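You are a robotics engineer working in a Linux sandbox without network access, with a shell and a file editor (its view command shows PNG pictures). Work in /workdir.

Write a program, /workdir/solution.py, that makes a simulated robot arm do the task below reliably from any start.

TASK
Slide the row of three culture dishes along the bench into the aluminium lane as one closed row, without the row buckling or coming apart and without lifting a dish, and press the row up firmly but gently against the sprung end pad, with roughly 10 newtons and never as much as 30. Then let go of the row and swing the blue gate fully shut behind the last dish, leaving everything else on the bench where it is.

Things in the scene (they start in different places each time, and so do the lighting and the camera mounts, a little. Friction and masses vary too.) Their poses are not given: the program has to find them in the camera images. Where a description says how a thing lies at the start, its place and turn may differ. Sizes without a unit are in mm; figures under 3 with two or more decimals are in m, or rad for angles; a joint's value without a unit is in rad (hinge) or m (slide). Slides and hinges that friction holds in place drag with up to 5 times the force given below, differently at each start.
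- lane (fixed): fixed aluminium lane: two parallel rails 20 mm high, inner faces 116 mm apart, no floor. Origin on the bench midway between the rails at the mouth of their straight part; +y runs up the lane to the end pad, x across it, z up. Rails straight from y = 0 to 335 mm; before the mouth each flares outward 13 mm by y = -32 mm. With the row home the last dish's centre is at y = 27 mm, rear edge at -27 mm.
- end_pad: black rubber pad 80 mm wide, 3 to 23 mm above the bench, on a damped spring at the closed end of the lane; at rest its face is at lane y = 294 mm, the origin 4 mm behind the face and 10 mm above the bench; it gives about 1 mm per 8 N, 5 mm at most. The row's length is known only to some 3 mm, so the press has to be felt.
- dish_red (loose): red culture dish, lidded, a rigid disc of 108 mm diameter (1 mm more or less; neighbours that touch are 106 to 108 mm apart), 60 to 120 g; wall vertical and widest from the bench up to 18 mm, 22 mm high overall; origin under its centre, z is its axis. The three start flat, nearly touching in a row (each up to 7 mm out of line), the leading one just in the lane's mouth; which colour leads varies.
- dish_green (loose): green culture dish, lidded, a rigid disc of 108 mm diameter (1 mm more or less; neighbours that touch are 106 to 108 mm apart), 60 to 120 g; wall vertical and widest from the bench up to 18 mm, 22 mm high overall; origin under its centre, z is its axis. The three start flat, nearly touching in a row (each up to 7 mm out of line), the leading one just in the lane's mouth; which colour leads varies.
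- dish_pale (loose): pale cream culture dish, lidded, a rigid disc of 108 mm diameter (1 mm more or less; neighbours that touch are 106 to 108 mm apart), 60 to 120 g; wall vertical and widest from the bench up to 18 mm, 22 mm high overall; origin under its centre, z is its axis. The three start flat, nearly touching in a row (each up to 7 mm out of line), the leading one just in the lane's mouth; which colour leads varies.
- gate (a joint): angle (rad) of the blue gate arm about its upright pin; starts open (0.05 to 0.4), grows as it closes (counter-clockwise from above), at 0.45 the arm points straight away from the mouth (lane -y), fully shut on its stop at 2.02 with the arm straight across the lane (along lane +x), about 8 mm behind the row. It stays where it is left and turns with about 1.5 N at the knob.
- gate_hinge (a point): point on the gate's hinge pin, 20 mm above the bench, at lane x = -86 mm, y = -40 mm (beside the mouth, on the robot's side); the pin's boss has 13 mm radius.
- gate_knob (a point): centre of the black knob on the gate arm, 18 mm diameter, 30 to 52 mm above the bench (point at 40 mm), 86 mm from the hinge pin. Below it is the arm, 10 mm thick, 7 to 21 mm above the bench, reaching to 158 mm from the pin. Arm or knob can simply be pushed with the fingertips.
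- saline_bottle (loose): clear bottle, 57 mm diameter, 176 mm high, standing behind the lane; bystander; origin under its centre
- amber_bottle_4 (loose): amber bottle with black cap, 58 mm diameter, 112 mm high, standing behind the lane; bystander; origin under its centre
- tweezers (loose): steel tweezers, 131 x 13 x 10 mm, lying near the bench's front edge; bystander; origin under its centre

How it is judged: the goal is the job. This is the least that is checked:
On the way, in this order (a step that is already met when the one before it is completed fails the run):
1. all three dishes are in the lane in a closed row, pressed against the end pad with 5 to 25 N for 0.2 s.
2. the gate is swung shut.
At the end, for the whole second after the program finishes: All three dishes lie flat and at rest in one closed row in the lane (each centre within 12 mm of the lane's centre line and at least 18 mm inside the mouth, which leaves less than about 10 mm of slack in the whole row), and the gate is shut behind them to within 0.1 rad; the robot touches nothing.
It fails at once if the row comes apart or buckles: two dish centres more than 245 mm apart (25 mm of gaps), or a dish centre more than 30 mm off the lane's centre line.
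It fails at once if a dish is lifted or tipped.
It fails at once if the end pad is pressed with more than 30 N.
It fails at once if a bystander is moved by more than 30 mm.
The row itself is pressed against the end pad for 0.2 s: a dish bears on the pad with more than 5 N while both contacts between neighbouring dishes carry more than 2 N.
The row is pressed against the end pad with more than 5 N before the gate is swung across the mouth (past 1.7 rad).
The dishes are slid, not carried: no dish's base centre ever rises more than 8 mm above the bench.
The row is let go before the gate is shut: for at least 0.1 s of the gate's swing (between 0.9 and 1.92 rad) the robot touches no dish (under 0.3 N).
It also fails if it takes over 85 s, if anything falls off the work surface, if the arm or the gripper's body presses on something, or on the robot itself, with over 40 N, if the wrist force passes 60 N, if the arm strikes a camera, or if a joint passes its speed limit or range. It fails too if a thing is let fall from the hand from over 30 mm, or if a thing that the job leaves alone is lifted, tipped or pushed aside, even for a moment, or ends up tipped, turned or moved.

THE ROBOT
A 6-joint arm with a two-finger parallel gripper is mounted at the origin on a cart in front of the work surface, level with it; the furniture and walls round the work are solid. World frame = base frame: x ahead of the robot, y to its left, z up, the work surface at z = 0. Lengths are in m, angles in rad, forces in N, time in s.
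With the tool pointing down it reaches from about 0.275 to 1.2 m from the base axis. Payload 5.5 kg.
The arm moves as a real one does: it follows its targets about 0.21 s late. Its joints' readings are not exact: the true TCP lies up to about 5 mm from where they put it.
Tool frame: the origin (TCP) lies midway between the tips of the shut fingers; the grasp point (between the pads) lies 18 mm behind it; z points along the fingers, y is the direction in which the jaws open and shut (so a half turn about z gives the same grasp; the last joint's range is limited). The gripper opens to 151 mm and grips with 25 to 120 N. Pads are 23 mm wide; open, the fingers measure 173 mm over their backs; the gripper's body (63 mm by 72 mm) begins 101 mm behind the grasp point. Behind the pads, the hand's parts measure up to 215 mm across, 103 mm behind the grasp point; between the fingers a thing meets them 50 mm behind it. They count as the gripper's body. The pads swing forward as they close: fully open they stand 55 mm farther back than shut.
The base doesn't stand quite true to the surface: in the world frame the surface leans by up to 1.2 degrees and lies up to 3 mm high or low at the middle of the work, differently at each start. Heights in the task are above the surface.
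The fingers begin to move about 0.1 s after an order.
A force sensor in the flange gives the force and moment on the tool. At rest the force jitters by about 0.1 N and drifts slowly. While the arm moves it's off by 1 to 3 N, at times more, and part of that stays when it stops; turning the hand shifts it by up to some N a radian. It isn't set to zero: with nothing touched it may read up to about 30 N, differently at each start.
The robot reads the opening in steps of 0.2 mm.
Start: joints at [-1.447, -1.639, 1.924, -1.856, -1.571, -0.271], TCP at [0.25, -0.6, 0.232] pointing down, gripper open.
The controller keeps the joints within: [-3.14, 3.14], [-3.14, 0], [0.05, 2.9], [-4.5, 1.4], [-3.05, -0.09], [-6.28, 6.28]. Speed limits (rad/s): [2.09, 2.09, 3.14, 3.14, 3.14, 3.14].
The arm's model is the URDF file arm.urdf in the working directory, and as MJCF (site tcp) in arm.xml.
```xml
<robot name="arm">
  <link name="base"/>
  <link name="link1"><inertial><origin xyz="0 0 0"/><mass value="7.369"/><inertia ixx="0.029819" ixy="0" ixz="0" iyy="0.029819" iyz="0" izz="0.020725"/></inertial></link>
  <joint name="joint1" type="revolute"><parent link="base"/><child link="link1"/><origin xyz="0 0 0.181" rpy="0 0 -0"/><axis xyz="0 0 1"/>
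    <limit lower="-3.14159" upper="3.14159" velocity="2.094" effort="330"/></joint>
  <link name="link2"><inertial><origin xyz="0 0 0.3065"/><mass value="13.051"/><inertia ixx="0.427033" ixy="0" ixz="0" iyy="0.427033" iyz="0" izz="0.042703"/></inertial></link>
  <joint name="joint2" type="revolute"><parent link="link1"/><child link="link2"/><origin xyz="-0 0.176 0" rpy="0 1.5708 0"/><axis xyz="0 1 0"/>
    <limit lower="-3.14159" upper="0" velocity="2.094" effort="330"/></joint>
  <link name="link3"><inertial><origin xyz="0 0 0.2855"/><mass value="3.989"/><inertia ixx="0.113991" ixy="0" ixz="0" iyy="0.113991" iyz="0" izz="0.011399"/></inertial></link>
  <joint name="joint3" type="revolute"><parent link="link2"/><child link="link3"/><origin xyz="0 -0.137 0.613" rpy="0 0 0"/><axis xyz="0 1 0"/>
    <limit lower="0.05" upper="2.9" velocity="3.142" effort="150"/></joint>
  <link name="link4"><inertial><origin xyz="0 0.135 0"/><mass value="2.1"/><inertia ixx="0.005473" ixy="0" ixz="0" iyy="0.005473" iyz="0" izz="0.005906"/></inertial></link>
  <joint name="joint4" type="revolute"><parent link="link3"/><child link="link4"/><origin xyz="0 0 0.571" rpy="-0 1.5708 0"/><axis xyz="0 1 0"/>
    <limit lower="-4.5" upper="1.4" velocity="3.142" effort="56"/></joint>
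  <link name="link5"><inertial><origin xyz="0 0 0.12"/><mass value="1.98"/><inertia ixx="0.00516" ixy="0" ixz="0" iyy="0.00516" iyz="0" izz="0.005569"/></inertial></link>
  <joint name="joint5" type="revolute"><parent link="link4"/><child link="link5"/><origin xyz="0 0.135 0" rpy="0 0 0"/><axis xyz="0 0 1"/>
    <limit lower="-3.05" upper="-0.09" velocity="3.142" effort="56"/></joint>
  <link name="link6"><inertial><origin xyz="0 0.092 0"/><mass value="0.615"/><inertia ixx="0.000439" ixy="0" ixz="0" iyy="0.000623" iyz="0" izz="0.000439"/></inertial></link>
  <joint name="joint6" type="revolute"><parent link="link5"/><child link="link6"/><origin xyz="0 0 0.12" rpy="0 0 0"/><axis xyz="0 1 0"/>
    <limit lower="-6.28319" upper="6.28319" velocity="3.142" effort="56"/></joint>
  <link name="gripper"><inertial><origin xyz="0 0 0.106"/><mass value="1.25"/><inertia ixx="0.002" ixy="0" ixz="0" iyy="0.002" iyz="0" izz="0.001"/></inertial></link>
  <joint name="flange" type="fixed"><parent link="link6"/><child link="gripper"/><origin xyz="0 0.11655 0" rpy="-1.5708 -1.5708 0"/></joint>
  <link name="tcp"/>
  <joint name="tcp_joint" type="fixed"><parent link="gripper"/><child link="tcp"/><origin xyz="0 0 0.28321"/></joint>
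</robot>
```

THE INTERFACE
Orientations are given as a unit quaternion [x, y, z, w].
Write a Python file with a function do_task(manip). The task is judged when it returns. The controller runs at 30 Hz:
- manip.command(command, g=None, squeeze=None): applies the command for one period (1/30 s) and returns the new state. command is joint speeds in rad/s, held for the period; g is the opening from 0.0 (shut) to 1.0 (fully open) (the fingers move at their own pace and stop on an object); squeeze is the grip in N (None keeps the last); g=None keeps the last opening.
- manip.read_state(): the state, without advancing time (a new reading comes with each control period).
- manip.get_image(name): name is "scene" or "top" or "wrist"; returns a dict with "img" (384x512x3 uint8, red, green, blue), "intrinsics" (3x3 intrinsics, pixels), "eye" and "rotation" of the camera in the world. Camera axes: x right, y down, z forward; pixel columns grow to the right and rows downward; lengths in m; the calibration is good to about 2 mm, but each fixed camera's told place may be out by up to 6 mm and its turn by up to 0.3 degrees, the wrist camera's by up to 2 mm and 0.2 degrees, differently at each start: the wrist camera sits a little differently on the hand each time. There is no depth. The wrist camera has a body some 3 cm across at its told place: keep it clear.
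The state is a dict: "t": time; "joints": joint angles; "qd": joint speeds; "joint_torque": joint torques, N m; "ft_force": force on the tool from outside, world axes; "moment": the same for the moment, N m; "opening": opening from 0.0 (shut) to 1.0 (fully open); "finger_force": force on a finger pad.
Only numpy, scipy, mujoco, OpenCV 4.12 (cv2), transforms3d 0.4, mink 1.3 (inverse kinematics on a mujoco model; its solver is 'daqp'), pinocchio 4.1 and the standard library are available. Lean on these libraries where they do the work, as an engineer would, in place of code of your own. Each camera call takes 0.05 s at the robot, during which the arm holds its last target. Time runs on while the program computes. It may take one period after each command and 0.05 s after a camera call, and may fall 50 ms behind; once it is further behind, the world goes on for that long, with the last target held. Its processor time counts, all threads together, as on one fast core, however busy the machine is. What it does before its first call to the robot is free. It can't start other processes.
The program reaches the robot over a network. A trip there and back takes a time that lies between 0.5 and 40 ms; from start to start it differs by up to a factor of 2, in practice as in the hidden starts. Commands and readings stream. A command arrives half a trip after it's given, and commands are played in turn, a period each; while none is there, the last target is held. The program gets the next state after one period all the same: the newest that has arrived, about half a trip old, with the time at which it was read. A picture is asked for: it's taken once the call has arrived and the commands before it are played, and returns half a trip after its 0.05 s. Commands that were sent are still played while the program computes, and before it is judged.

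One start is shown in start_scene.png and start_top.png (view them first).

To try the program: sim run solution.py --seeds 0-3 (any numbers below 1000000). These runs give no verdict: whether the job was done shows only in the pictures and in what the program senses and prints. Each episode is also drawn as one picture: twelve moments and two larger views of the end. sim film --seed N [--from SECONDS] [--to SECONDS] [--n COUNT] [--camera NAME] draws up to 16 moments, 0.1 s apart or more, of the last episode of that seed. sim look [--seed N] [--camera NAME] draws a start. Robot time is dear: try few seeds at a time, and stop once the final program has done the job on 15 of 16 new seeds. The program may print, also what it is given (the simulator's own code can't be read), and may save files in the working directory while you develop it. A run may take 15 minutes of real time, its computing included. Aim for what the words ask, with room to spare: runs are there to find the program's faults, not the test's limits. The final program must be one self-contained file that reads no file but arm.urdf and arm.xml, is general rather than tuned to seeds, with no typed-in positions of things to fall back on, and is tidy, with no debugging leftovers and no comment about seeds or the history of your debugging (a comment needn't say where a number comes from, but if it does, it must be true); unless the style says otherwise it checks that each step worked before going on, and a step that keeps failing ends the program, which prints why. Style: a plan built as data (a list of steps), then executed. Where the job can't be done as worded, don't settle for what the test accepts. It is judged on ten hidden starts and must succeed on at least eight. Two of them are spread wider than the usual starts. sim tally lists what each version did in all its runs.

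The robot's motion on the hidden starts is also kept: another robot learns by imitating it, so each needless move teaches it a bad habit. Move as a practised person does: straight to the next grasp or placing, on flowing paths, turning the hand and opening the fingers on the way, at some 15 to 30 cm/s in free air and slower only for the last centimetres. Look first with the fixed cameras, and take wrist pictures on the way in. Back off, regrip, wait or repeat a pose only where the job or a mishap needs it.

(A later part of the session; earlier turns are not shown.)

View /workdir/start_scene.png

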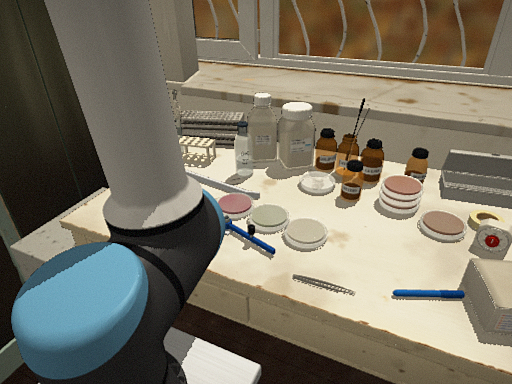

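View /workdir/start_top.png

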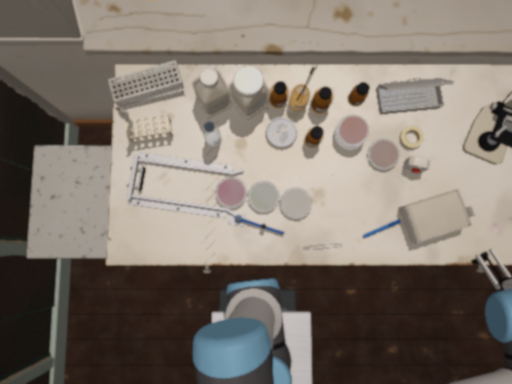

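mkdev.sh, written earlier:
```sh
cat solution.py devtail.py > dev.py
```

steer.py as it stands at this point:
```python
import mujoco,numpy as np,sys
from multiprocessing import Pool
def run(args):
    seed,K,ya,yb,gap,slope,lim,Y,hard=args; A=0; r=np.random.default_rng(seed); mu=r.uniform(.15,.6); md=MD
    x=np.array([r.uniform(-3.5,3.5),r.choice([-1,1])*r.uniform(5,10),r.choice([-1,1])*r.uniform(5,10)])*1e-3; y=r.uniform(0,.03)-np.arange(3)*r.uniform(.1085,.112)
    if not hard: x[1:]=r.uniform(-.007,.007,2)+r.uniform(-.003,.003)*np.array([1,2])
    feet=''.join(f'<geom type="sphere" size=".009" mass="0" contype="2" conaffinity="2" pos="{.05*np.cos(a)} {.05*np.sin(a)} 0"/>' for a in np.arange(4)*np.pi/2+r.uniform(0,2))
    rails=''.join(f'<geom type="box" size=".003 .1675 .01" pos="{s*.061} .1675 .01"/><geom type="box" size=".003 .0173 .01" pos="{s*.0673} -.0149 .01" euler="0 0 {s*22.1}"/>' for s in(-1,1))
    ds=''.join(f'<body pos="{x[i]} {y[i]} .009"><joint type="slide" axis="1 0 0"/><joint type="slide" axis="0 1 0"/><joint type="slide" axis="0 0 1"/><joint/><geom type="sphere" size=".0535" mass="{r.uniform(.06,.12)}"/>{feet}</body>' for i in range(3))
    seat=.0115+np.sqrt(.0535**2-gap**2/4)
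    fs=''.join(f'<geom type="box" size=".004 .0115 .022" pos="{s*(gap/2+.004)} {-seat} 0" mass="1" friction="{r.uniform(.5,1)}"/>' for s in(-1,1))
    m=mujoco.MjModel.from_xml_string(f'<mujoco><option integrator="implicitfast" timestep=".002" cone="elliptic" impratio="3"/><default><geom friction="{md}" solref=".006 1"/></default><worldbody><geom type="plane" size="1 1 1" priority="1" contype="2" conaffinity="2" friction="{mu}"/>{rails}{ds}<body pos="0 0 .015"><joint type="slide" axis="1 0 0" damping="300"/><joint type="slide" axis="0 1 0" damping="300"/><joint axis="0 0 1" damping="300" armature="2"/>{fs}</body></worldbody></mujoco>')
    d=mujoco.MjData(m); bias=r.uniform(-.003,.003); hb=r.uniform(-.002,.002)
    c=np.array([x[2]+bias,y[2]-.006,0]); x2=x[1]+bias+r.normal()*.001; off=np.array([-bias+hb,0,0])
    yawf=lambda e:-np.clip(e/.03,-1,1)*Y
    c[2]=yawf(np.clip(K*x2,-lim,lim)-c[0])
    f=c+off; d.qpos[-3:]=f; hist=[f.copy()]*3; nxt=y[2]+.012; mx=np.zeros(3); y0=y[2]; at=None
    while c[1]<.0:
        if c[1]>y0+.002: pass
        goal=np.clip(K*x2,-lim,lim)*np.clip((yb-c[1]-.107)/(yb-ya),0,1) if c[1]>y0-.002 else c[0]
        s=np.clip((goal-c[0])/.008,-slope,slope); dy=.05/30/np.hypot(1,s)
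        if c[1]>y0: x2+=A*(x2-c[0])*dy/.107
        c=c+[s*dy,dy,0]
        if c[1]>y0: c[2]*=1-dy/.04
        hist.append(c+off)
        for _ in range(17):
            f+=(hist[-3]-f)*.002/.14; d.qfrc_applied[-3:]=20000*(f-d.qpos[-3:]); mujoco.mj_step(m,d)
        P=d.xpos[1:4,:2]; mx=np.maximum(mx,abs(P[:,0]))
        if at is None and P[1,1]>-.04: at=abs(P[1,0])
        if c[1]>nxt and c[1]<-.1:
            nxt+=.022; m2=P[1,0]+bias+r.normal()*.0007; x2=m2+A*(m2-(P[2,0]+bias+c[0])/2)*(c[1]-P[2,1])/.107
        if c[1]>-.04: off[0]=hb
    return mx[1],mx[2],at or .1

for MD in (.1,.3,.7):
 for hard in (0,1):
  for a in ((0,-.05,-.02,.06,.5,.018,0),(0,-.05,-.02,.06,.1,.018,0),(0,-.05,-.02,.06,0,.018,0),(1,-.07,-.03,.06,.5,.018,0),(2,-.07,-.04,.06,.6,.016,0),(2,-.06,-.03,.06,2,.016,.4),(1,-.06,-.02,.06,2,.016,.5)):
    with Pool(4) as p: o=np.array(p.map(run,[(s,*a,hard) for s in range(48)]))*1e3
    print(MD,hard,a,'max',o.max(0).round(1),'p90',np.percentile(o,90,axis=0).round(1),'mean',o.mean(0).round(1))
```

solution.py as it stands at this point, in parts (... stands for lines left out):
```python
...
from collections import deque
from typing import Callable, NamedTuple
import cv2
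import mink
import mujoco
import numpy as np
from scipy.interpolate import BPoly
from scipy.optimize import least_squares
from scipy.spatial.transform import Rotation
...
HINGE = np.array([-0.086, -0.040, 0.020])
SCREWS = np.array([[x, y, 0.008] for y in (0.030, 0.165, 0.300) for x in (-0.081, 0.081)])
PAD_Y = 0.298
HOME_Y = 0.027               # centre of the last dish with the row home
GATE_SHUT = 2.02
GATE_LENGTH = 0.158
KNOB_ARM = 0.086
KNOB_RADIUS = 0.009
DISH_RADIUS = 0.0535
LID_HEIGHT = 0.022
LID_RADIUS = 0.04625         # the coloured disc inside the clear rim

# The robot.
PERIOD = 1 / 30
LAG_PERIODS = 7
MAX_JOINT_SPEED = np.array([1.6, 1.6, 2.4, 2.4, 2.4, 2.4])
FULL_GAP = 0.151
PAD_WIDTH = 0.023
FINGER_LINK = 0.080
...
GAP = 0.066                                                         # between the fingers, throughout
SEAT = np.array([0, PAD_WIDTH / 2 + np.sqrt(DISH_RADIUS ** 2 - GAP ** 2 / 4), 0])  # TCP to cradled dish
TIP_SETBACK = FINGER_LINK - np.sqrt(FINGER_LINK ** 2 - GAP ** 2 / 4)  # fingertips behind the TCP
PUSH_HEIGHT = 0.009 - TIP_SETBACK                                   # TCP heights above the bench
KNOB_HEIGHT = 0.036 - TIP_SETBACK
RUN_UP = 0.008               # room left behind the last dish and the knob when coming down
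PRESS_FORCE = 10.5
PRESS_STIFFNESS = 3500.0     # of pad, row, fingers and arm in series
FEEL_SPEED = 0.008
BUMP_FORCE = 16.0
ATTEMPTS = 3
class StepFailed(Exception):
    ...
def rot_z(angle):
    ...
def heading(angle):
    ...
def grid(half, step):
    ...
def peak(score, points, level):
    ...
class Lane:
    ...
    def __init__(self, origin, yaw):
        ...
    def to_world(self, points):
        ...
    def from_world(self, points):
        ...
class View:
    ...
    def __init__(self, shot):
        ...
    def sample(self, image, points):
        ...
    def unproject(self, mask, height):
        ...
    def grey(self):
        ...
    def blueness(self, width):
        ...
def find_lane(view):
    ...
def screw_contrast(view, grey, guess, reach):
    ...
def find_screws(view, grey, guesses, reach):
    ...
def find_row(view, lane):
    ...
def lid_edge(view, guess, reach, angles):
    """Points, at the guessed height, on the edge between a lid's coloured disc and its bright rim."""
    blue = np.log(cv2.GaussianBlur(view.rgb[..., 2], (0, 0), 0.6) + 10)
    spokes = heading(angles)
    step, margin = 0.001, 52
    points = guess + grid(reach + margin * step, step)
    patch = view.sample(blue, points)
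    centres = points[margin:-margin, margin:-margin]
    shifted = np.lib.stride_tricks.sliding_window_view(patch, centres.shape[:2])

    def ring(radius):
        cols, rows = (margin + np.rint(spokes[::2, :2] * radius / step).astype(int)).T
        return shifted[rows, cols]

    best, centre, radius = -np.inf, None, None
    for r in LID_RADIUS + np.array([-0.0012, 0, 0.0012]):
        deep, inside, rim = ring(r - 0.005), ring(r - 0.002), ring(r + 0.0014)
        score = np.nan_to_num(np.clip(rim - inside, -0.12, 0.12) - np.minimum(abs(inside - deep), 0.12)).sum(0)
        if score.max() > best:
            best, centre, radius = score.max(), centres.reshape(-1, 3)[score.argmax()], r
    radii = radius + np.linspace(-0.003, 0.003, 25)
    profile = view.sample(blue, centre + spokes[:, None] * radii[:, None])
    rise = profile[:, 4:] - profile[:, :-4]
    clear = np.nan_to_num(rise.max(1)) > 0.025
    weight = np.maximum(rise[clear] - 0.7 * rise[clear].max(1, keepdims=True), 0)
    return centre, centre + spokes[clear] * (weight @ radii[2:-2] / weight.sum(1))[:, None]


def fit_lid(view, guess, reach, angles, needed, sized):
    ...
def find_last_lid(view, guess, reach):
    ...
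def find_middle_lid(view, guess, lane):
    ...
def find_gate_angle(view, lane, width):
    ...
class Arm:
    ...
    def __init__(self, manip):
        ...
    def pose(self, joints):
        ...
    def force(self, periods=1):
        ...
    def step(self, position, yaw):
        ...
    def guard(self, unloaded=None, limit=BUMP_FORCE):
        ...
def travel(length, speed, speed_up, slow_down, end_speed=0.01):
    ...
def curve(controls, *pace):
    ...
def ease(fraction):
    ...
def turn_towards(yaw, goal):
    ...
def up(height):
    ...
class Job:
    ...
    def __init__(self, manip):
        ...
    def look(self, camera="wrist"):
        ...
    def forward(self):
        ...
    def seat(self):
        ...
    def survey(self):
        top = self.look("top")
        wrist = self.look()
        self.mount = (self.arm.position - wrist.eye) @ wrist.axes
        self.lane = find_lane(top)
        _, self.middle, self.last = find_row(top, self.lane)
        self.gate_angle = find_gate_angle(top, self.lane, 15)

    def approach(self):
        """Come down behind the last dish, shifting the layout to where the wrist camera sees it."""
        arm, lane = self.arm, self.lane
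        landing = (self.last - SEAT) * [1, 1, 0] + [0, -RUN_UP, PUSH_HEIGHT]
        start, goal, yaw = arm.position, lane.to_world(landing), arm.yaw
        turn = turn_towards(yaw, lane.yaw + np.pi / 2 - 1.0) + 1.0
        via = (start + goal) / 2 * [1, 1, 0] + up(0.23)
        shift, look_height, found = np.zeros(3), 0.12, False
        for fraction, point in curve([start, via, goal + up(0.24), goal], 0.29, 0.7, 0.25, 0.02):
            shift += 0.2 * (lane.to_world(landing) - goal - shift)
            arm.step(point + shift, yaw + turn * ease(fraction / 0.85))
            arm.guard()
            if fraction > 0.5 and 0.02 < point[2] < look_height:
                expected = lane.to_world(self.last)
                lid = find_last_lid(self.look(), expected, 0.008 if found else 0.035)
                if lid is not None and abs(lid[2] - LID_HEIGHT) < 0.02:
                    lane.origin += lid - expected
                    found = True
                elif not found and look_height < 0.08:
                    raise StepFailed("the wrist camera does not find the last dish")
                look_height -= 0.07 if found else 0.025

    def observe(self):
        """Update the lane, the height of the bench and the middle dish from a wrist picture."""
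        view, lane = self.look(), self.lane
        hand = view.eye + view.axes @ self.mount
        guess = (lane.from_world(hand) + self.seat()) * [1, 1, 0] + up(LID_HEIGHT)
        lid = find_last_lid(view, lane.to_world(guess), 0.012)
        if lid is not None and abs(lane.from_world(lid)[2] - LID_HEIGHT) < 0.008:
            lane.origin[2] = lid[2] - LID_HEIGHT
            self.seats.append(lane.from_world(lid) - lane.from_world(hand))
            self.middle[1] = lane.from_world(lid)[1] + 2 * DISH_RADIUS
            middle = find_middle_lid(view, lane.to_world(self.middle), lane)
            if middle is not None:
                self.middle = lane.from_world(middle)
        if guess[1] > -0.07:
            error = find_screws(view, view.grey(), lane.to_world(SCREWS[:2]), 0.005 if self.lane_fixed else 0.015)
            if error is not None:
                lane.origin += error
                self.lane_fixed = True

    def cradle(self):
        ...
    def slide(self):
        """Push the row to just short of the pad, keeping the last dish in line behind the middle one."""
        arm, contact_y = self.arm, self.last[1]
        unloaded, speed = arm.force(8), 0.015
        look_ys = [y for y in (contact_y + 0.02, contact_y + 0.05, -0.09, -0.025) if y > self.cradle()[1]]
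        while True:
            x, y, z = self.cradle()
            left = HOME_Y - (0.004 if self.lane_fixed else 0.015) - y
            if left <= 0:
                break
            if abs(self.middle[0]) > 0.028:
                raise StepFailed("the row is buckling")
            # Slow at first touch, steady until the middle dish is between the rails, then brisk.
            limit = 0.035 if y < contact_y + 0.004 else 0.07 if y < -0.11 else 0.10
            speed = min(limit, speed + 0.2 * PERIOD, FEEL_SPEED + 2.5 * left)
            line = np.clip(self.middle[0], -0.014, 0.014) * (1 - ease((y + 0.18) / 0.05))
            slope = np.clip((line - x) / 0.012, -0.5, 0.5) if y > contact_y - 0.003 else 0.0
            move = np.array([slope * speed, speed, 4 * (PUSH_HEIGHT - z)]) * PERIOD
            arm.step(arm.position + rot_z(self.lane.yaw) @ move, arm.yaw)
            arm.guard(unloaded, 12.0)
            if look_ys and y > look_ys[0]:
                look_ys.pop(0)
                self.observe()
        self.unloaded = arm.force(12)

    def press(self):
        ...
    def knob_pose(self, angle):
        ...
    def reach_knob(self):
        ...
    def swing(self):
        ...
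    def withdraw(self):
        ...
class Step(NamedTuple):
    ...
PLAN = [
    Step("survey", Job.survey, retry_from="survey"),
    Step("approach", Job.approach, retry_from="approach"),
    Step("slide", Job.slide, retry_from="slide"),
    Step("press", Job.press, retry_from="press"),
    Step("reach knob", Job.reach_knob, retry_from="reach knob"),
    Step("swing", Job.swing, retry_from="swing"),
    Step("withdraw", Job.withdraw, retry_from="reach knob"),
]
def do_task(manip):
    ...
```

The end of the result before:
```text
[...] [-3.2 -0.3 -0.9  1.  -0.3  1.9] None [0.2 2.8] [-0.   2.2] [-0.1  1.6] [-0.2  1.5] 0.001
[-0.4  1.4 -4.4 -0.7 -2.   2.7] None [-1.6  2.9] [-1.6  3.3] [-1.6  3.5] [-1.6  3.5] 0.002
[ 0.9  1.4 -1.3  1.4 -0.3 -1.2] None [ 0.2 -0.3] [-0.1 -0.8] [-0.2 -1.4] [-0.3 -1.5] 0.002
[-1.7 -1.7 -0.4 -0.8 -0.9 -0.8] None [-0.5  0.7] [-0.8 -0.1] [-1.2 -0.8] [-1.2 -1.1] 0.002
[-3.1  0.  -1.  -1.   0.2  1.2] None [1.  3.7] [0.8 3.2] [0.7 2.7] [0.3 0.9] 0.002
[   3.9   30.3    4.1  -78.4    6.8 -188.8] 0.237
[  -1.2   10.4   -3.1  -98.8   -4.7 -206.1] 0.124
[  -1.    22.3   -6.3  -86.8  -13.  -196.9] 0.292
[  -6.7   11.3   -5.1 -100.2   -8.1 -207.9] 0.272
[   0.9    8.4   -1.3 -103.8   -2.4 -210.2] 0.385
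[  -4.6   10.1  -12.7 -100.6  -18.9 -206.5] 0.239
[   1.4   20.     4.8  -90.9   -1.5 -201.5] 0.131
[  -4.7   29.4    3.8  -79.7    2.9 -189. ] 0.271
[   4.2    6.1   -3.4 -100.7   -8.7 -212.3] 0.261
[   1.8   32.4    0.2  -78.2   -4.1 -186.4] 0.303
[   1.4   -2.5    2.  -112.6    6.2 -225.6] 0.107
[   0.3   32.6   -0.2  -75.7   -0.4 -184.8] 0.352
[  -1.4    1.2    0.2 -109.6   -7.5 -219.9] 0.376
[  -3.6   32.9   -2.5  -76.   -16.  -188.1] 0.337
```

```bash
cd /workdir; sh mkdev.sh; sim run dev.py --seeds 5; sim run dev.py --seeds 11-13
```

```text
seed 5: ran (16.57 s)
  peaks (forces smoothed over 0.04 s; joint_speed as a share of its limit): {'wrist_N': 14.0, 'joint_speed': 0.56}
  printed:
    The row is pressed home and the gate is shut.
    52730
    survey t=0.00 o [568.5, 45.0, 0.0] gate 0.239 tcp [-271.6, -666.2, 232.0] mid [-12.7, -100.6] last [-19.0, -206.5] yaw -0.071
    approach t=2.93 o [576.1, 41.0, -5.8] gate 0.239 tcp [-19.0, -268.1, 1.9]
        obs n=1 cr [-13.3, -183.8] mid [-12.1, -87.9] seat [-0.0, 2.2, 0.3] o [576.1, 41.0, -5.4] False
        obs n=2 cr [-9.0, -153.5] mid [-14.5, -59.1] seat [-0.0, 2.1, 0.3] o [576.1, 41.0, -5.1] False
        obs n=3 cr [-0.1, -82.1] mid [-4.3, 4.9] seat [0.2, 1.9, 2.5] o [576.1, 41.0, -2.6] False
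        obs n=4 cr [0.1, -19.1] mid [-4.1, 67.9] seat [0.1, 2.1, 0.8] o [576.1, 41.0, -2.3] False
    slide t=6.71 o [576.1, 41.0, -2.3] gate 0.239 tcp [-0.0, -43.5, 1.9]
        obs n=5 cr [2.1, 31.1] mid [-4.3, 142.2] seat [0.1, 1.7, 0.4] o [574.6, 47.8, -1.7] True
    press t=10.71 o [574.4, 45.7, -1.7] gate 0.239 tcp [2.1, -22.5, 1.3]
    reach knob t=12.16 o [574.4, 45.7, -1.7] gate 0.146 tcp [-88.8, -129.2, 28.9]
    swing t=14.59 o [574.4, 45.7, -1.7] gate 0.146 tcp [-0.6, -14.0, 28.9]
    withdraw t=15.22 o [574.4, 45.7, -1.7] gate 2.018 tcp [-0.6, -26.0, 98.9]
seed 5 drawn, picture: /workdir/pics/film_27_5.png
1 run
seed 11: ran (13.84 s)
  peaks (forces smoothed over 0.04 s; joint_speed as a share of its limit): {'wrist_N': 14.45, 'joint_speed': 0.65}
  printed:
    The row is pressed home and the gate is shut.
    41177
    survey t=0.00 o [518.2, -60.7, 0.0] gate 0.352 tcp [-186.6, -572.7, 232.0] mid [-0.4, -75.7] last [-0.4, -184.7] yaw -0.147
    approach t=2.63 o [531.7, -64.9, -5.9] gate 0.352 tcp [-0.5, -246.3, 1.7]
        obs n=1 cr [-0.3, -162.0] mid [0.4, -74.5] seat [0.2, -1.3, 3.2] o [531.7, -64.9, -2.6] False
        obs n=2 cr [0.0, -131.7] mid [-0.6, -45.5] seat [0.2, -1.3, 2.5] o [531.7, -64.9, -1.4] False
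        obs n=3 cr [0.2, -84.8] mid [-0.5, -2.1] seat [0.3, -1.5, 1.3] o [531.7, -64.9, -0.4] False
        obs n=4 cr [-0.2, -23.7] mid [-0.3, 59.6] seat [0.3, -1.6, 0.7] o [532.2, -62.7, 0.1] True
    slide t=6.28 o [532.2, -62.7, 0.1] gate 0.352 tcp [-0.3, -28.9, 1.9]
        obs n=5 cr [0.2, 30.8] mid [0.0, 136.4] seat [0.4, -2.1, -0.2] o [532.2, -61.4, 0.1] True
    press t=8.04 o [532.1, -59.9, 0.1] gate 0.352 tcp [0.2, -22.9, 1.8]
    reach knob t=9.46 o [532.1, -59.9, 0.1] gate 0.259 tcp [-78.7, -129.0, 28.9]
    swing t=11.86 o [532.1, -59.9, 0.1] gate 0.259 tcp [-0.7, -13.5, 28.9]
    withdraw t=12.49 o [532.1, -59.9, 0.1] gate 2.021 tcp [-0.7, -25.5, 98.9]
seed 12: ran (14.94 s)
  peaks (forces smoothed over 0.04 s; joint_speed as a share of its limit): {'wrist_N': 11.16, 'joint_speed': 0.52}
  printed:
    The row is pressed home and the gate is shut.
    94323
    survey t=0.00 o [530.5, 123.2, 0.0] gate 0.376 tcp [-207.7, -747.4, 232.0] mid [0.1, -109.6] last [-7.5, -219.8] yaw -0.099
    approach t=3.03 o [533.7, 120.5, 3.1] gate 0.376 tcp [-7.5, -281.4, 1.8]
        obs n=1 cr [-0.7, -197.2] mid [2.6, -102.9] seat [-1.3, 1.5, -0.6] o [533.7, 120.5, 2.6] False
        obs n=2 cr [2.3, -166.8] mid [9.4, -74.1] seat [-1.2, 1.5, -0.6] o [533.7, 120.5, 2.2] False
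        obs n=3 cr [-1.2, -82.1] mid [3.9, 4.7] seat [-1.3, 1.4, -0.4] o [533.7, 120.5, 1.9] False
        obs n=4 cr [-0.6, -19.1] mid [3.9, 66.7] seat [-1.2, 1.5, -0.7] o [534.3, 120.5, 1.2] True
    slide t=7.10 o [534.3, 120.5, 1.2] gate 0.376 tcp [1.2, -32.0, 1.9]
        obs n=5 cr [0.3, 32.1] mid [3.2, 136.4] seat [-1.4, 0.8, -0.8] o [534.0, 120.8, 0.4] True
    press t=9.03 o [535.1, 119.2, 0.4] gate 0.376 tcp [0.3, -21.5, 2.7]
    reach knob t=10.46 o [535.1, 119.2, 0.4] gate 0.283 tcp [-76.5, -128.8, 28.9]
    swing t=12.96 o [535.1, 119.2, 0.4] gate 0.283 tcp [-1.0, -12.7, 28.9]
    withdraw t=13.59 o [535.1, 119.2, 0.4] gate 2.015 tcp [-1.0, -24.7, 98.9]
seed 13: ran (14.51 s)
  peaks (forces smoothed over 0.04 s; joint_speed as a share of its limit): {'wrist_N': 11.3, 'joint_speed': 0.52}
  printed:
    The row is pressed home and the gate is shut.
    57921
    survey t=0.00 o [592.1, 52.9, 0.0] gate 0.337 tcp [-293.7, -676.1, 232.0] mid [-2.6, -76.1] last [-16.1, -188.1] yaw -0.073
    approach t=3.07 o [598.0, 51.6, -2.6] gate 0.337 tcp [-16.1, -249.7, 1.9]
        obs n=1 cr [-4.7, -165.4] mid [-4.3, -71.1] seat [1.2, 0.6, 1.0] o [598.0, 51.6, -1.5] False
        obs n=2 cr [-1.2, -135.1] mid [-0.7, -42.1] seat [1.3, 0.7, 0.2] o [598.0, 51.6, -1.8] False
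        obs n=3 cr [1.3, -83.9] mid [-0.4, 4.3] seat [1.4, 0.7, 0.2] o [598.0, 51.6, -1.6] False
        obs n=4 cr [5.9, -19.5] mid [-3.8, 65.2] seat [1.4, 0.6, 0.7] o [592.1, 50.9, -0.9] True
    slide t=6.67 o [592.1, 50.9, -0.9] gate 0.337 tcp [-1.2, -31.2, 1.9]
        obs n=5 cr [1.2, 33.0] mid [-3.9, 136.9] seat [1.5, -0.1, 0.3] o [591.1, 51.1, -0.4] True
    press t=8.61 o [589.7, 50.6, -0.4] gate 0.337 tcp [1.2, -20.7, 1.4]
    reach knob t=10.06 o [589.7, 50.6, -0.4] gate 0.244 tcp [-80.1, -129.1, 28.9]
    swing t=12.53 o [589.7, 50.6, -0.4] gate 0.244 tcp [-0.8, -13.2, 28.9]
    withdraw t=13.16 o [589.7, 50.6, -0.4] gate 2.027 tcp [-0.8, -25.2, 98.9]
seed 11 drawn, picture: /workdir/pics/film_30_11.png
seed 12 drawn, picture: /workdir/pics/film_30_12.png
seed 13 drawn, picture: /workdir/pics/film_30_13.png
3 run
```

```bash
cd /workdir; cat > t7.py <<'E'
from solution import *
import solution,pickle,glob
np.set_printoptions(precision=1,suppress=True,linewidth=200)
rows=[]
for f in sorted(glob.glob('data/[fr]_*')):
    L=pickle.load(open(f,'rb'))
    if 'f_' in f: top=L[0]; pics=[p[1] for p in L[1][:4]]
    else: top=L['pics'][0][1]; pics=[p[1] for p in L['pics'][2:5]]
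    v=View(top); l=find_lane(v); g=l.to_world(find_row(v,l)[2]); r=[]
    for c in pics:
        w=View(c); p=find_last_lid(w,g,.03)
        if p is not None: r.append((w.eye[2]-p[2],p[2])); g=p
    r=np.array(r); print(f,(r*1e3).ravel()); rows.append(r)
x=np.concatenate([r[:,0]*(r[:,0]-.248)-np.mean(r[:,0]*(r[:,0]-.248)) for r in rows]); y=np.concatenate([r[:,1]-r[:,1].mean() for r in rows])
k=x@y/(x@x); print('b px',-k*310.7*LID_RADIUS,(y-k*x).std())
E
python t7.py
python - <<'E'
s=open('/workdir/steer.py').read()
s=s.replace("seed,K,ya,yb,gap,slope,lim,Y,hard=args; A=0","seed,K,A,ya,yb,slope,lim,look,hard=args; gap=.066; Y=0")
i=s.index("    if not hard"); j=s.index("\n",i)
s=s[:i]+"    x[1]=x[0]+r.choice([-1,1])*(r.uniform(.005,.009) if hard else r.uniform(0,.007)); x[2]=x[1]+r.choice([-1,1])*(r.uniform(.005,.009) if hard else r.uniform(0,.007)); y=r.uniform(-.005,.034)-np.arange(3)*r.uniform(.1085,.111)"+s[j:]
s=s.replace("x2+=A*(x2-c[0])*dy/.107","x2+=A*(3*x2-2*c[0])*dy/.107").replace("x2=m2+A*(m2-(P[2,0]+bias+c[0])/2)","x2=m2+A*(3*m2-(P[2,0]+bias+c[0]))")
s=s.replace("nxt=y[2]+.012","nxt=y[2]+look").replace("nxt+=.022","nxt+=look").replace("dy=.05/30/np.hypot(1,s)","dy=(.035 if c[1]<y0+.004 else .06)/30/np.hypot(1,s)").replace("x[1]+bias+r.normal()*.001","x[1]+bias+r.normal()*.0005").replace("c[1]>y0-.002","c[1]>y0-.004")
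s=s[:s.index('for MD in')]+'''
for MD in (.03,.15,.4):
 for hard in (0,1):
  for a in ((1,0,-.073,-.023,.5,.014,.025),(1.5,0,-.06,-.02,.8,.018,.025),(2,0,-.06,-.02,.8,.02,.025),(1.6,.7,-.06,-.02,.8,.02,.025),(2,.7,-.06,-.02,.8,.02,.025),(2,.7,-.06,-.02,1.2,.02,.025),(2,.7,-.05,-.01,1.2,.022,.025),(2.5,.7,-.06,-.02,1.2,.02,.025)):
    with Pool(4) as p: o=np.array(p.map(run,[(s,*a,hard) for s in range(60)]))*1e3
    print(MD,hard,a,'max',o.max(0).round(1),'p90',np.percentile(o,90,axis=0).round(1),'mean',o.mean(0).round(1))
'''
open('/workdir/steer.py','w').write(s)
E
python steer.py
```

```text
data/f_25911.pkl [378.3  19.8 347.9  22.  279.4  22.5 247.4  22.9]
data/f_26892.pkl [378.9  19.2 351.   18.9 281.6  20.3 248.9  21.5]
data/f_40389.pkl [378.   20.  350.5  19.4 281.8  20.1 248.9  21.4]
data/f_41177.pkl [384.1  13.8 354.2  15.6 285.2  16.7 251.4  18.9]
data/f_55506.pkl [380.   18.  351.4  18.5 282.4  19.5 250.6  19.8]
data/f_77021.pkl [374.5  23.4 346.5  23.3 278.6  23.3 247.   23.3]
data/f_79310.pkl [380.4  17.5 353.5  16.4 282.9  19.  250.4  19.9]
data/f_90528.pkl [383.8  14.2 355.2  14.7 286.   15.9 253.4  16.9]
data/f_97591.pkl [382.3  15.7 354.3  15.6 284.6  17.3 252.4  18. ]
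data/r_41177.pkl [375.3   9.1 282.1  16.1 200.2  19.4]
data/r_52730.pkl [365.1  14.9 284.5  16.2 203.3  16.5]
data/r_57921.pkl [363.5  18.2 286.4  19.4 202.4  20.6]
data/r_90528.pkl [377.6  13.8 289.8  16.5 201.9  18.1]
data/r_94323.pkl [357.4  23.4 282.9  25.1 204.1  24.5]
data/r_97591.pkl [374.3  16.1 291.   17.8 202.4  19. ]
b px 0.8074124660310172 0.0009100513042027853
0.03 0 (1, 0, -0.073, -0.023, 0.5, 0.014, 0.025) max [28.2 12.9 16.5] p90 [14.9  9.4 14.1] mean [8.6 6.  6.2]
0.03 0 (1.5, 0, -0.06, -0.02, 0.8, 0.018, 0.025) max [28.7 15.1 16.5] p90 [11.3 11.2  9.6] mean [7.3 7.2 4.8]
0.03 0 (2, 0, -0.06, -0.02, 0.8, 0.02, 0.025) max [29.8 17.9 16. ] p90 [ 9.7 13.8  7.7] mean [6.9 8.4 3.8]
0.03 0 (1.6, 0.7, -0.06, -0.02, 0.8, 0.02, 0.025) max [29.7 17.5 16. ] p90 [11.5 12.   9.5] mean [7.1 7.7 4.6]
0.03 0 (2, 0.7, -0.06, -0.02, 0.8, 0.02, 0.025) max [29.8 17.9 16.1] p90 [ 9.7 13.2  7.5] mean [6.8 8.3 4. ]
0.03 0 (2, 0.7, -0.06, -0.02, 1.2, 0.02, 0.025) max [30.  18.  16.4] p90 [10.1 13.4  7.6] mean [6.8 8.3 4. ]
0.03 0 (2, 0.7, -0.05, -0.01, 1.2, 0.022, 0.025) max [29.8 20.1 16.2] p90 [10.  13.4  7.5] mean [6.9 8.7 4. ]
0.03 0 (2.5, 0.7, -0.06, -0.02, 1.2, 0.02, 0.025) max [29.7 19.6 16. ] p90 [10.6 15.4  7.9] mean [6.8 9.2 3.6]
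0.03 1 (1, 0, -0.073, -0.023, 0.5, 0.014, 0.025) max [36.5 17.3 16.5] p90 [18.7 15.8 16.1] mean [12.5 10.3 10.3]
0.03 1 (1.5, 0, -0.06, -0.02, 0.8, 0.018, 0.025) max [36.9 17.3 16.2] p90 [15.4 16.  15.3] mean [10.3 12.2  8.2]
0.03 1 (2, 0, -0.06, -0.02, 0.8, 0.02, 0.025) max [38.8 19.2 16.4] p90 [12.8 18.  11.6] mean [ 9.3 13.8  6.3]
0.03 1 (1.6, 0.7, -0.06, -0.02, 0.8, 0.02, 0.025) max [37.6 17.9 16.3] p90 [13.8 16.7 12.8] mean [10.  12.9  7.6]
0.03 1 (2, 0.7, -0.06, -0.02, 0.8, 0.02, 0.025) max [38.7 19.  16.4] p90 [12.4 17.8 11.6] mean [ 9.2 13.7  6.4]
0.03 1 (2, 0.7, -0.06, -0.02, 1.2, 0.02, 0.025) max [39.5 18.8 16.4] p90 [12.  17.8 10.5] mean [ 9.  13.7  6.1]
0.03 1 (2, 0.7, -0.05, -0.01, 1.2, 0.022, 0.025) max [39.  20.2 16.5] p90 [11.5 18.5  9.7] mean [ 8.9 14.2  6. ]
0.03 1 (2.5, 0.7, -0.06, -0.02, 1.2, 0.02, 0.025) max [39.3 20.6 16.4] p90 [11.8 18.3  9.9] mean [ 8.7 14.7  5.4]
0.15 0 (1, 0, -0.073, -0.023, 0.5, 0.014, 0.025) max [22.9 12.9 16.5] p90 [9.7 9.4 9.4] mean [6.  5.9 4.4]
0.15 0 (1.5, 0, -0.06, -0.02, 0.8, 0.018, 0.025) max [24.4 15.1 16.4] p90 [10.1 11.7  9.1] mean [6.  7.4 4.3]
0.15 0 (2, 0, -0.06, -0.02, 0.8, 0.02, 0.025) max [24.6 18.3 16. ] p90 [10.7 15.1  7.8] mean [6.1 8.9 4.1]
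0.15 0 (1.6, 0.7, -0.06, -0.02, 0.8, 0.02, 0.025) max [25.1 17.5 16. ] p90 [10.3 12.9  8.8] mean [6.  8.  4.3]
0.15 0 (2, 0.7, -0.06, -0.02, 0.8, 0.02, 0.025) max [24.5 17.9 16.1] p90 [10.7 14.7  7.9] mean [6.1 8.8 4.2]
0.15 0 (2, 0.7, -0.06, -0.02, 1.2, 0.02, 0.025) max [24.6 18.  16.4] p90 [10.4 15.1  8.2] mean [6.1 8.8 4.1]
0.15 0 (2, 0.7, -0.05, -0.01, 1.2, 0.022, 0.025) max [25.7 20.1 16.2] p90 [10.8 16.8  9.7] mean [6.3 9.4 4.5]
0.15 0 (2.5, 0.7, -0.06, -0.02, 1.2, 0.02, 0.025) max [24.2 19.6 16.5] p90 [ 9.8 16.1  7.8] mean [6.1 9.6 3.8]
0.15 1 (1, 0, -0.073, -0.023, 0.5, 0.014, 0.025) max [27.5 17.3 16.1] p90 [13.1 15.8 12.8] mean [ 8.9 10.3  6.7]
0.15 1 (1.5, 0, -0.06, -0.02, 0.8, 0.018, 0.025) max [28.9 17.3 16.2] p90 [12.8 16.2 12.2] mean [ 8.8 12.5  6.4]
0.15 1 (2, 0, -0.06, -0.02, 0.8, 0.02, 0.025) max [31.1 20.1 16.4] p90 [13.2 18.3 11.8] mean [ 9.  14.2  6.1]
0.15 1 (1.6, 0.7, -0.06, -0.02, 0.8, 0.02, 0.025) max [29.9 18.  16.3] p90 [13.2 17.3 12.1] mean [ 8.9 13.3  6.3]
0.15 1 (2, 0.7, -0.06, -0.02, 0.8, 0.02, 0.025) max [30.8 20.1 16.4] p90 [13.2 18.  11.7] mean [ 9.  14.2  5.9]
0.15 1 (2, 0.7, -0.06, -0.02, 1.2, 0.02, 0.025) max [30.9 19.7 16.4] p90 [12.7 18.1 10.6] mean [ 8.8 14.2  5.7]
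0.15 1 (2, 0.7, -0.05, -0.01, 1.2, 0.022, 0.025) max [31.4 21.8 16.5] p90 [13.4 19.5 11.9] mean [ 9.  15.   6.4]
0.15 1 (2.5, 0.7, -0.06, -0.02, 1.2, 0.02, 0.025) max [31.3 21.1 16.4] p90 [12.5 19.6 10.4] mean [ 8.8 15.2  5.4]
0.4 0 (1, 0, -0.073, -0.023, 0.5, 0.014, 0.025) max [19.2 12.9 16.4] p90 [9.6 9.3 7.6] mean [5.7 6.  4.2]
0.4 0 (1.5, 0, -0.06, -0.02, 0.8, 0.018, 0.025) max [22.3 16.2 15.8] p90 [12.1 12.9  9.6] mean [6.5 7.8 4.9]
0.4 0 (2, 0, -0.06, -0.02, 0.8, 0.02, 0.025) max [23.5 19.9 16.5] p90 [12.9 16.3  9.9] mean [7.2 9.5 5.3]
0.4 0 (1.6, 0.7, -0.06, -0.02, 0.8, 0.02, 0.025) max [23.4 18.8 16.3] p90 [12.7 13.8  9.8] mean [6.8 8.6 5.1]
0.4 0 (2, 0.7, -0.06, -0.02, 0.8, 0.02, 0.025) max [23.5 20.  16.4] p90 [13.1 15.9 10.2] mean [7.2 9.6 5.4]
0.4 0 (2, 0.7, -0.06, -0.02, 1.2, 0.02, 0.025) max [23.1 19.9 16.3] p90 [13.2 15.9  9.9] mean [7.3 9.6 5.4]
0.4 0 (2, 0.7, -0.05, -0.01, 1.2, 0.022, 0.025) max [24.7 22.1 16.3] p90 [14.  17.7 12.6] mean [ 7.7 10.7  6.3]
0.4 0 (2.5, 0.7, -0.06, -0.02, 1.2, 0.02, 0.025) max [23.6 20.1 16.5] p90 [13.2 17.4 10.1] mean [ 7.8 10.9  5.7]
0.4 1 (1, 0, -0.073, -0.023, 0.5, 0.014, 0.025) max [21.  17.3 16.2] p90 [13.2 15.8 12.1] mean [ 8.7 10.5  5.9]
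0.4 1 (1.5, 0, -0.06, -0.02, 0.8, 0.018, 0.025) max [23.9 18.2 16.1] p90 [15.6 16.7 13.7] mean [ 9.9 13.   6.9]
0.4 1 (2, 0, -0.06, -0.02, 0.8, 0.02, 0.025) max [25.  21.4 16.4] p90 [17.  19.2 14. ] mean [10.5 14.8  7.3]
0.4 1 (1.6, 0.7, -0.06, -0.02, 0.8, 0.02, 0.025) max [25.3 21.2 16.3] p90 [16.5 17.6 14. ] mean [10.4 14.1  7.2]
0.4 1 (2, 0.7, -0.06, -0.02, 0.8, 0.02, 0.025) max [25.1 21.5 16.5] p90 [17.  18.6 14. ] mean [10.6 14.9  7.3]
0.4 1 (2, 0.7, -0.06, -0.02, 1.2, 0.02, 0.025) max [25.2 21.4 16.4] p90 [16.9 19.  14.2] mean [10.7 14.9  7.3]
0.4 1 (2, 0.7, -0.05, -0.01, 1.2, 0.022, 0.025) max [26.4 23.9 16.3] p90 [17.7 21.8 16. ] mean [11.2 16.   8.5]
0.4 1 (2.5, 0.7, -0.06, -0.02, 1.2, 0.02, 0.025) max [25.1 21.6 16.5] p90 [16.9 20.1 14.2] mean [10.9 15.7  7.6]
```

```bash
cd /workdir; python - <<'E'
s=open('solution.py').read()
def rep(a,b):
    global s
    assert s.count(a)==1,a
    s=s.replace(a,b)
def between(a,b,new):
    global s
    i=s.index(a); j=s.index(b,i); s=s[:i]+new+s[j:]
rep("LID_RADIUS = 0.04625         # the coloured disc inside the clear rim\n","LID_RADIUS = 0.0469          # the coloured disc inside the clear rim\nEDGE_INSET = 0.8             # pixels by which that disc's edge is found too far in\n")
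rep("for r in LID_RADIUS + np.array([-0.0012, 0, 0.0012]):","for r in LID_RADIUS + np.array([-0.0022, -0.001, 0.0002]):")
rep("    return centre, centre + spokes[clear] * (weight @ radii[2:-2] / weight.sum(1))[:, None]","    inset = EDGE_INSET * (view.eye[2] - guess[2]) / view.intrinsics[0, 0]\n    return centre, centre + spokes[clear] * (weight @ radii[2:-2] / weight.sum(1) + inset)[:, None]")
between("    def approach","    def observe",'''    def landing(self):
        return self.lane.to_world((self.last - SEAT) * [1, 1, 0] + [0, -RUN_UP, PUSH_HEIGHT])

    def locate_row(self, reach):
        """Shift the layout to where the wrist camera sees the rear two dishes; True if it finds the last."""
        view, lane = self.look(), self.lane
        lid = find_last_lid(view, lane.to_world(self.last), reach)
        if lid is None or abs(lid[2] - LID_HEIGHT) > 0.02:
            return False
        lane.origin += lid - lane.to_world(self.last)
        middle = find_middle_lid(view, lane.to_world(self.middle), lane)
        if middle is not None:
            lane.origin += (middle - lane.to_world(self.middle)) / 2
            self.middle, self.last = lane.from_world(middle), lane.from_world(lid)
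        return True

    def approach(self):
        """Come down behind the last dish, correcting the aim from wrist pictures on the way."""
        arm = self.arm
        start, goal, yaw = arm.position, self.landing(), arm.yaw
        turn = turn_towards(yaw, self.lane.yaw + np.pi / 2 - 1.0) + 1.0   # a near half turn goes anticlockwise
        via = (start + goal) / 2 * [1, 1, 0] + up(0.23)
        shift, look_height, found = np.zeros(3), 0.12, False
        for fraction, point in curve([start, via, goal + up(0.24), goal], 0.29, 0.7, 0.25, 0.02):
            shift += 0.2 * (self.landing() - goal - shift)
            arm.step(point + shift, yaw + turn * ease(fraction / 0.85))
            arm.guard()
            if fraction > 0.5 and 0.02 < point[2] < look_height:
                found |= self.locate_row(0.008 if found else 0.035)
                if not found and look_height < 0.08:
                    raise StepFailed("the wrist camera does not find the last dish")
                look_height -= 0.075 if found else 0.025

''')
rep("(contact_y + 0.02, contact_y + 0.05, -0.09, -0.025) if y > self.cradle()[1]]","(contact_y + 0.025, contact_y + 0.05, -0.09, -0.018, 0.005) if y > self.cradle()[1]]")
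rep("""            line = np.clip(self.middle[0], -0.014, 0.014) * (1 - ease((y + 0.18) / 0.05))
            slope = np.clip((line - x) / 0.012, -0.5, 0.5) if y > contact_y - 0.003 else 0.0
""","""            # Pushing from a little outside the middle dish heads it for the centre line.
            line = np.clip(1.5 * self.middle[0], -0.018, 0.018) * (1 - ease((y + 0.17) / 0.045))
            slope = np.clip((line - x) / 0.009, -0.8, 0.8) if y > contact_y - 0.004 else 0.0
""")
rep("move = np.array([slope * speed, speed, 4 * (PUSH_HEIGHT - z)]) * PERIOD","move = (speed * np.array([slope, 1, 0]) / np.hypot(slope, 1) + up(4 * (PUSH_HEIGHT - z))) * PERIOD")
rep("if look_ys and y > look_ys[0]:","if look_ys and y > look_ys[0] and not self.lane_fixed:")
rep("keeping the last dish in line behind the middle one.","steering the middle dish with the last.")
rep("0.07 if y < -0.11","0.06 if y < -0.12")
open('solution.py','w').write(s)
E
python t7.py; sh mkdev.sh; sim run dev.py --seeds 20-25
```

```text
data/f_25911.pkl [375.6  22.4 346.2  23.8 279.   22.9 247.5  22.8]
data/f_26892.pkl [376.3  21.8 349.1  20.8 281.1  20.8 248.9  21.4]
data/f_40389.pkl [375.5  22.4 348.6  21.3 281.4  20.5 248.9  21.4]
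data/f_41177.pkl [381.3  16.6 352.4  17.5 284.7  17.2 251.4  18.9]
data/f_55506.pkl [377.3  20.7 349.5  20.4 281.9  20.  250.6  19.7]
data/f_77021.pkl [372.   26.  344.7  25.1 278.3  23.6 247.1  23.2]
data/f_79310.pkl [377.8  20.2 351.5  18.4 282.5  19.4 250.4  19.9]
data/f_90528.pkl [381.   16.9 353.2  16.7 285.5  16.4 253.4  16.9]
data/f_97591.pkl [379.6  18.4 352.2  17.6 284.1  17.8 252.3  18. ]
data/r_41177.pkl [372.8  11.6 281.6  16.6 200.8  18.8]
data/r_52730.pkl [362.8  17.2 283.9  16.8 203.9  15.9]
data/r_57921.pkl [361.4  20.4 285.9  19.9 203.   20. ]
data/r_90528.pkl [375.1  16.3 289.2  17.1 202.5  17.6]
data/r_94323.pkl [355.4  25.4 282.4  25.5 204.7  23.9]
data/r_97591.pkl [371.8  18.6 290.4  18.4 202.9  18.4]
b px 0.035394762721085965 0.0009086589028969972
seed 20: ran (15.21 s)
  peaks (forces smoothed over 0.04 s; joint_speed as a share of its limit): {'wrist_N': 11.09, 'joint_speed': 0.52}
  printed:
    The row is pressed home and the gate is shut.
    68312
    survey t=0.00 o [591.0, 85.8, 0.0] gate 0.050 tcp [-348.3, -682.1, 232.0] mid [5.4, -115.3] last [1.8, -224.3] yaw 0.011
    approach t=3.10 o [598.3, 89.6, 3.9] gate 0.050 tcp [3.7, -286.1, 1.8]
        obs n=1 cr [5.2, -195.5] mid [3.5, -100.3] seat [-1.5, 0.2, -0.4] o [598.3, 89.6, 3.6] False
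        obs n=2 cr [5.2, -171.5] mid [3.6, -76.4] seat [-1.6, 0.3, -0.4] o [598.3, 89.6, 3.3] False
        obs n=3 cr [-1.5, -86.3] mid [1.7, 1.6] seat [-1.5, 0.1, -0.7] o [598.3, 89.6, 2.7] False
        obs n=4 cr [0.6, -17.2] mid [2.3, 73.7] seat [-1.6, 0.2, -0.8] o [597.7, 92.5, 1.9] True
    slide t=7.50 o [597.7, 92.5, 1.9] gate 0.050 tcp [1.6, -30.6, 1.9]
        obs n=5 cr [0.2, 30.2] mid [3.2, 136.3] seat [-1.4, -0.5, -1.1] o [597.5, 93.3, 1.0] True
    press t=9.17 o [599.0, 93.1, 1.0] gate 0.050 tcp [0.2, -23.4, 2.8]
    reach knob t=10.66 o [599.0, 93.1, 1.0] gate -0.043 tcp [-105.5, -127.1, 28.9]
    swing t=13.22 o [599.0, 93.1, 1.0] gate -0.043 tcp [-0.7, -13.7, 28.9]
    withdraw t=13.86 o [599.0, 93.1, 1.0] gate 2.004 tcp [-0.7, -25.7, 98.9]
seed 21: ran (14.14 s)
  peaks (forces smoothed over 0.04 s; joint_speed as a share of its limit): {'wrist_N': 10.94, 'joint_speed': 0.59}
  printed:
    The row is pressed home and the gate is shut.
    43678
    survey t=0.00 o [546.5, -23.8, 0.0] gate 0.119 tcp [-222.7, -608.6, 232.0] mid [3.1, -74.2] last [6.7, -185.5] yaw -0.124
    approach t=2.80 o [545.3, -31.9, 3.9] gate 0.119 tcp [6.3, -246.0, 1.9]
        obs n=1 cr [4.9, -155.4] mid [3.3, -59.6] seat [-0.4, 0.8, -0.2] o [545.3, -31.9, 3.8] False
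        obs n=2 cr [1.5, -131.6] mid [1.9, -35.8] seat [-0.4, 0.8, -0.3] o [545.3, -31.9, 3.6] False
        obs n=3 cr [-0.4, -85.6] mid [-0.7, 2.9] seat [-0.4, 0.8, -0.4] o [545.3, -31.9, 3.3] False
        obs n=4 cr [0.8, -15.1] mid [-2.7, 74.3] seat [-0.4, 0.7, -0.6] o [544.7, -30.4, 2.7] True
    slide t=6.51 o [544.7, -30.4, 2.7] gate 0.119 tcp [0.4, -31.3, 1.9]
        obs n=5 cr [0.2, 30.5] mid [-2.4, 136.1] seat [-0.4, 0.2, -1.0] o [544.6, -29.7, 1.9] True
    press t=8.18 o [544.9, -30.5, 1.9] gate 0.119 tcp [0.2, -23.1, 2.6]
    reach knob t=9.66 o [544.9, -30.5, 1.9] gate 0.026 tcp [-99.5, -128.3, 28.9]
    swing t=12.16 o [544.9, -30.5, 1.9] gate 0.026 tcp [-0.6, -14.0, 28.9]
    withdraw t=12.79 o [544.9, -30.5, 1.9] gate 2.013 tcp [-0.6, -26.0, 98.9]
seed 22: ran (14.87 s)
  peaks (forces smoothed over 0.04 s; joint_speed as a share of its limit): {'wrist_N': 13.43, 'joint_speed': 0.47}
  printed:
    The row is pressed home and the gate is shut.
    29969
    survey t=0.00 o [600.1, 114.4, 0.0] gate 0.187 tcp [-381.2, -698.3, 232.0] mid [-2.7, -74.0] last [-1.9, -184.7] yaw 0.044
    approach t=3.30 o [605.7, 115.5, -0.9] gate 0.187 tcp [-2.0, -245.3, 1.8]
        obs n=1 cr [-3.4, -154.8] mid [-4.1, -60.2] seat [-0.1, -0.2, -1.0] o [605.7, 115.5, -1.8] False
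        obs n=2 cr [-1.5, -130.9] mid [-7.8, -36.8] seat [-0.2, -0.2, -0.9] o [605.7, 115.5, -2.2] False
        obs n=3 cr [-0.1, -85.9] mid [-3.3, 1.1] seat [-0.0, -0.3, -0.6] o [605.7, 115.5, -2.5] False
        obs n=4 cr [0.5, -15.4] mid [-3.2, 74.2] seat [0.0, -0.2, -0.8] o [605.2, 117.0, -3.1] True
    slide t=7.01 o [605.2, 117.0, -3.1] gate 0.187 tcp [0.1, -30.3, 1.9]
        obs n=5 cr [-0.0, 32.1] mid [-3.1, 137.1] seat [0.1, -0.7, -0.5] o [605.3, 117.5, -3.3] True
    press t=8.88 o [605.3, 117.7, -3.3] gate 0.187 tcp [-0.0, -21.5, 2.1]
    reach knob t=10.32 o [605.3, 117.7, -3.3] gate 0.094 tcp [-93.4, -129.0, 28.9]
    swing t=12.89 o [605.3, 117.7, -3.3] gate 0.094 tcp [-0.8, -13.2, 28.9]
    withdraw t=13.53 o [605.3, 117.7, -3.3] gate 2.019 tcp [-0.8, -25.2, 98.9]
seed 23: ran (14.61 s)
  peaks (forces smoothed over 0.04 s; joint_speed as a share of its limit): {'wrist_N': 12.14, 'joint_speed': 0.64}
  printed:
    The row is pressed home and the gate is shut.
    9989
    survey t=0.00 o [537.1, -53.6, 0.0] gate 0.292 tcp [-219.7, -576.8, 232.0] mid [19.8, -71.4] last [-6.5, -189.0] yaw -0.120
    approach t=2.67 o [540.1, -52.6, 6.0] gate 0.292 tcp [-6.5, -250.7, 1.8]
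        obs n=1 cr [15.3, -161.0] mid [19.8, -64.7] seat [-0.5, -0.1, -0.2] o [540.1, -52.6, 5.9] False
        obs n=2 cr [7.6, -136.6] mid [11.2, -45.9] seat [-0.3, -0.2, -0.3] o [540.1, -52.6, 5.6] False
        obs n=3 cr [-0.5, -86.7] mid [4.3, -3.8] seat [-0.5, -0.1, -0.5] o [540.1, -52.6, 5.2] False
        obs n=4 cr [-0.4, -16.0] mid [3.8, 68.4] seat [-0.4, -0.2, -0.7] o [540.7, -51.2, 4.6] True
    slide t=6.63 o [540.7, -51.2, 4.6] gate 0.292 tcp [0.4, -30.4, 1.9]
        obs n=5 cr [0.4, 32.5] mid [3.2, 132.6] seat [-0.3, -0.8, -0.7] o [540.4, -50.8, 4.1] True
    press t=8.57 o [540.8, -50.7, 4.1] gate 0.292 tcp [0.4, -21.1, 2.3]
    reach knob t=10.03 o [540.8, -50.7, 4.1] gate 0.199 tcp [-84.1, -129.3, 28.9]
    swing t=12.62 o [540.8, -50.7, 4.1] gate 0.199 tcp [-1.1, -12.4, 28.9]
    withdraw t=13.26 o [540.8, -50.7, 4.1] gate 2.026 tcp [-1.1, -24.4, 98.9]
seed 24: ran (14.34 s)
  peaks (forces smoothed over 0.04 s; joint_speed as a share of its limit): {'wrist_N': 11.25, 'joint_speed': 0.64}
  printed:
    The row is pressed home and the gate is shut.
    82180
    survey t=0.00 o [540.9, -41.0, 0.0] gate 0.170 tcp [-291.9, -558.6, 232.0] mid [1.1, -94.1] last [1.1, -199.7] yaw 0.002
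    approach t=2.77 o [547.9, -51.0, -4.4] gate 0.170 tcp [1.5, -262.9, 2.0]
        obs n=1 cr [0.9, -174.3] mid [-1.3, -77.2] seat [-2.7, 2.0, -0.6] o [547.9, -51.0, -4.9] False
        obs n=2 cr [-1.4, -148.6] mid [-2.6, -51.7] seat [-2.7, 2.0, 0.1] o [547.9, -51.0, -4.4] False
        obs n=3 cr [-2.7, -83.3] mid [-2.5, 4.4] seat [-2.6, 1.9, 0.6] o [547.9, -51.0, -3.7] False
        obs n=4 cr [-1.5, -17.4] mid [-0.8, 73.0] seat [-2.7, 2.0, 1.3] o [549.4, -48.3, -2.4] True
    slide t=6.78 o [549.4, -48.3, -2.4] gate 0.170 tcp [2.7, -32.4, 1.9]
        obs n=5 cr [0.6, 30.5] mid [-4.7, 135.2] seat [-2.4, 1.5, 1.1] o [548.8, -48.3, -0.9] True
    press t=8.41 o [551.4, -50.3, -0.9] gate 0.170 tcp [0.6, -23.1, 0.4]
    reach knob t=9.89 o [551.4, -50.3, -0.9] gate 0.077 tcp [-94.9, -128.8, 28.9]
    swing t=12.36 o [551.4, -50.3, -0.9] gate 0.077 tcp [-0.6, -14.0, 28.9]
    withdraw t=12.99 o [551.4, -50.3, -0.9] gate 1.999 tcp [-0.6, -26.0, 98.9]
seed 25: ran (9.07 s)
  peaks (forces smoothed over 0.04 s; joint_speed as a share of its limit): {'wrist_N': 23.16, 'joint_speed': 0.59}
  printed:
    Step 'slide' failed: the hand met 14 N where nothing should be.
    Step 'slide' failed: the hand met 15 N where nothing should be.
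    Step 'slide' failed: the hand met 13 N where nothing should be.
    Giving up.
    31411
    survey t=0.00 o [576.9, 41.1, 0.0] gate 0.292 tcp [-307.7, -650.6, 232.0] mid [-10.1, -107.4] last [-34.9, -230.1] yaw -0.030
    approach t=2.87 o [611.5, 51.4, 0.3] gate 0.292 tcp [-35.0, -291.8, 1.8]
        obs n=1 cr [-16.3, -202.7] mid [-10.1, -106.8] seat [-3.1, -0.0, 0.1] o [611.5, 51.4, 0.4] False
        obs n=2 cr [-15.2, -176.7] mid [-10.1, -81.8] seat [-3.1, -0.1, 0.0] o [611.5, 51.4, 0.4] False
        obs n=3 cr [-3.1, -85.9] mid [-10.1, 2.0] seat [-2.6, 0.1, -0.3] o [611.5, 51.4, 0.1] False
        obs n=3 cr [-0.0, -14.1] mid [-10.1, 2.0] seat [-2.6, 0.1, -0.3] o [611.5, 51.4, 0.1] False
    slide t=7.21 o [611.5, 51.4, 0.1] gate 0.292 tcp [2.8, -57.2, 1.6]
    slide t=7.47 o [611.5, 51.4, 0.1] gate 0.292 tcp [3.3, -52.5, 2.3]
    slide t=7.78 o [611.5, 51.4, 0.1] gate 0.292 tcp [2.8, -57.1, 1.2]
seed 20 drawn, picture: /workdir/pics/film_36_20.png
seed 21 drawn, picture: /workdir/pics/film_36_21.png
seed 22 drawn, picture: /workdir/pics/film_36_22.png
seed 23 drawn, picture: /workdir/pics/film_36_23.png
seed 24 drawn, picture: /workdir/pics/film_36_24.png
seed 25 drawn, picture: /workdir/pics/film_36_25.png
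6 run
```

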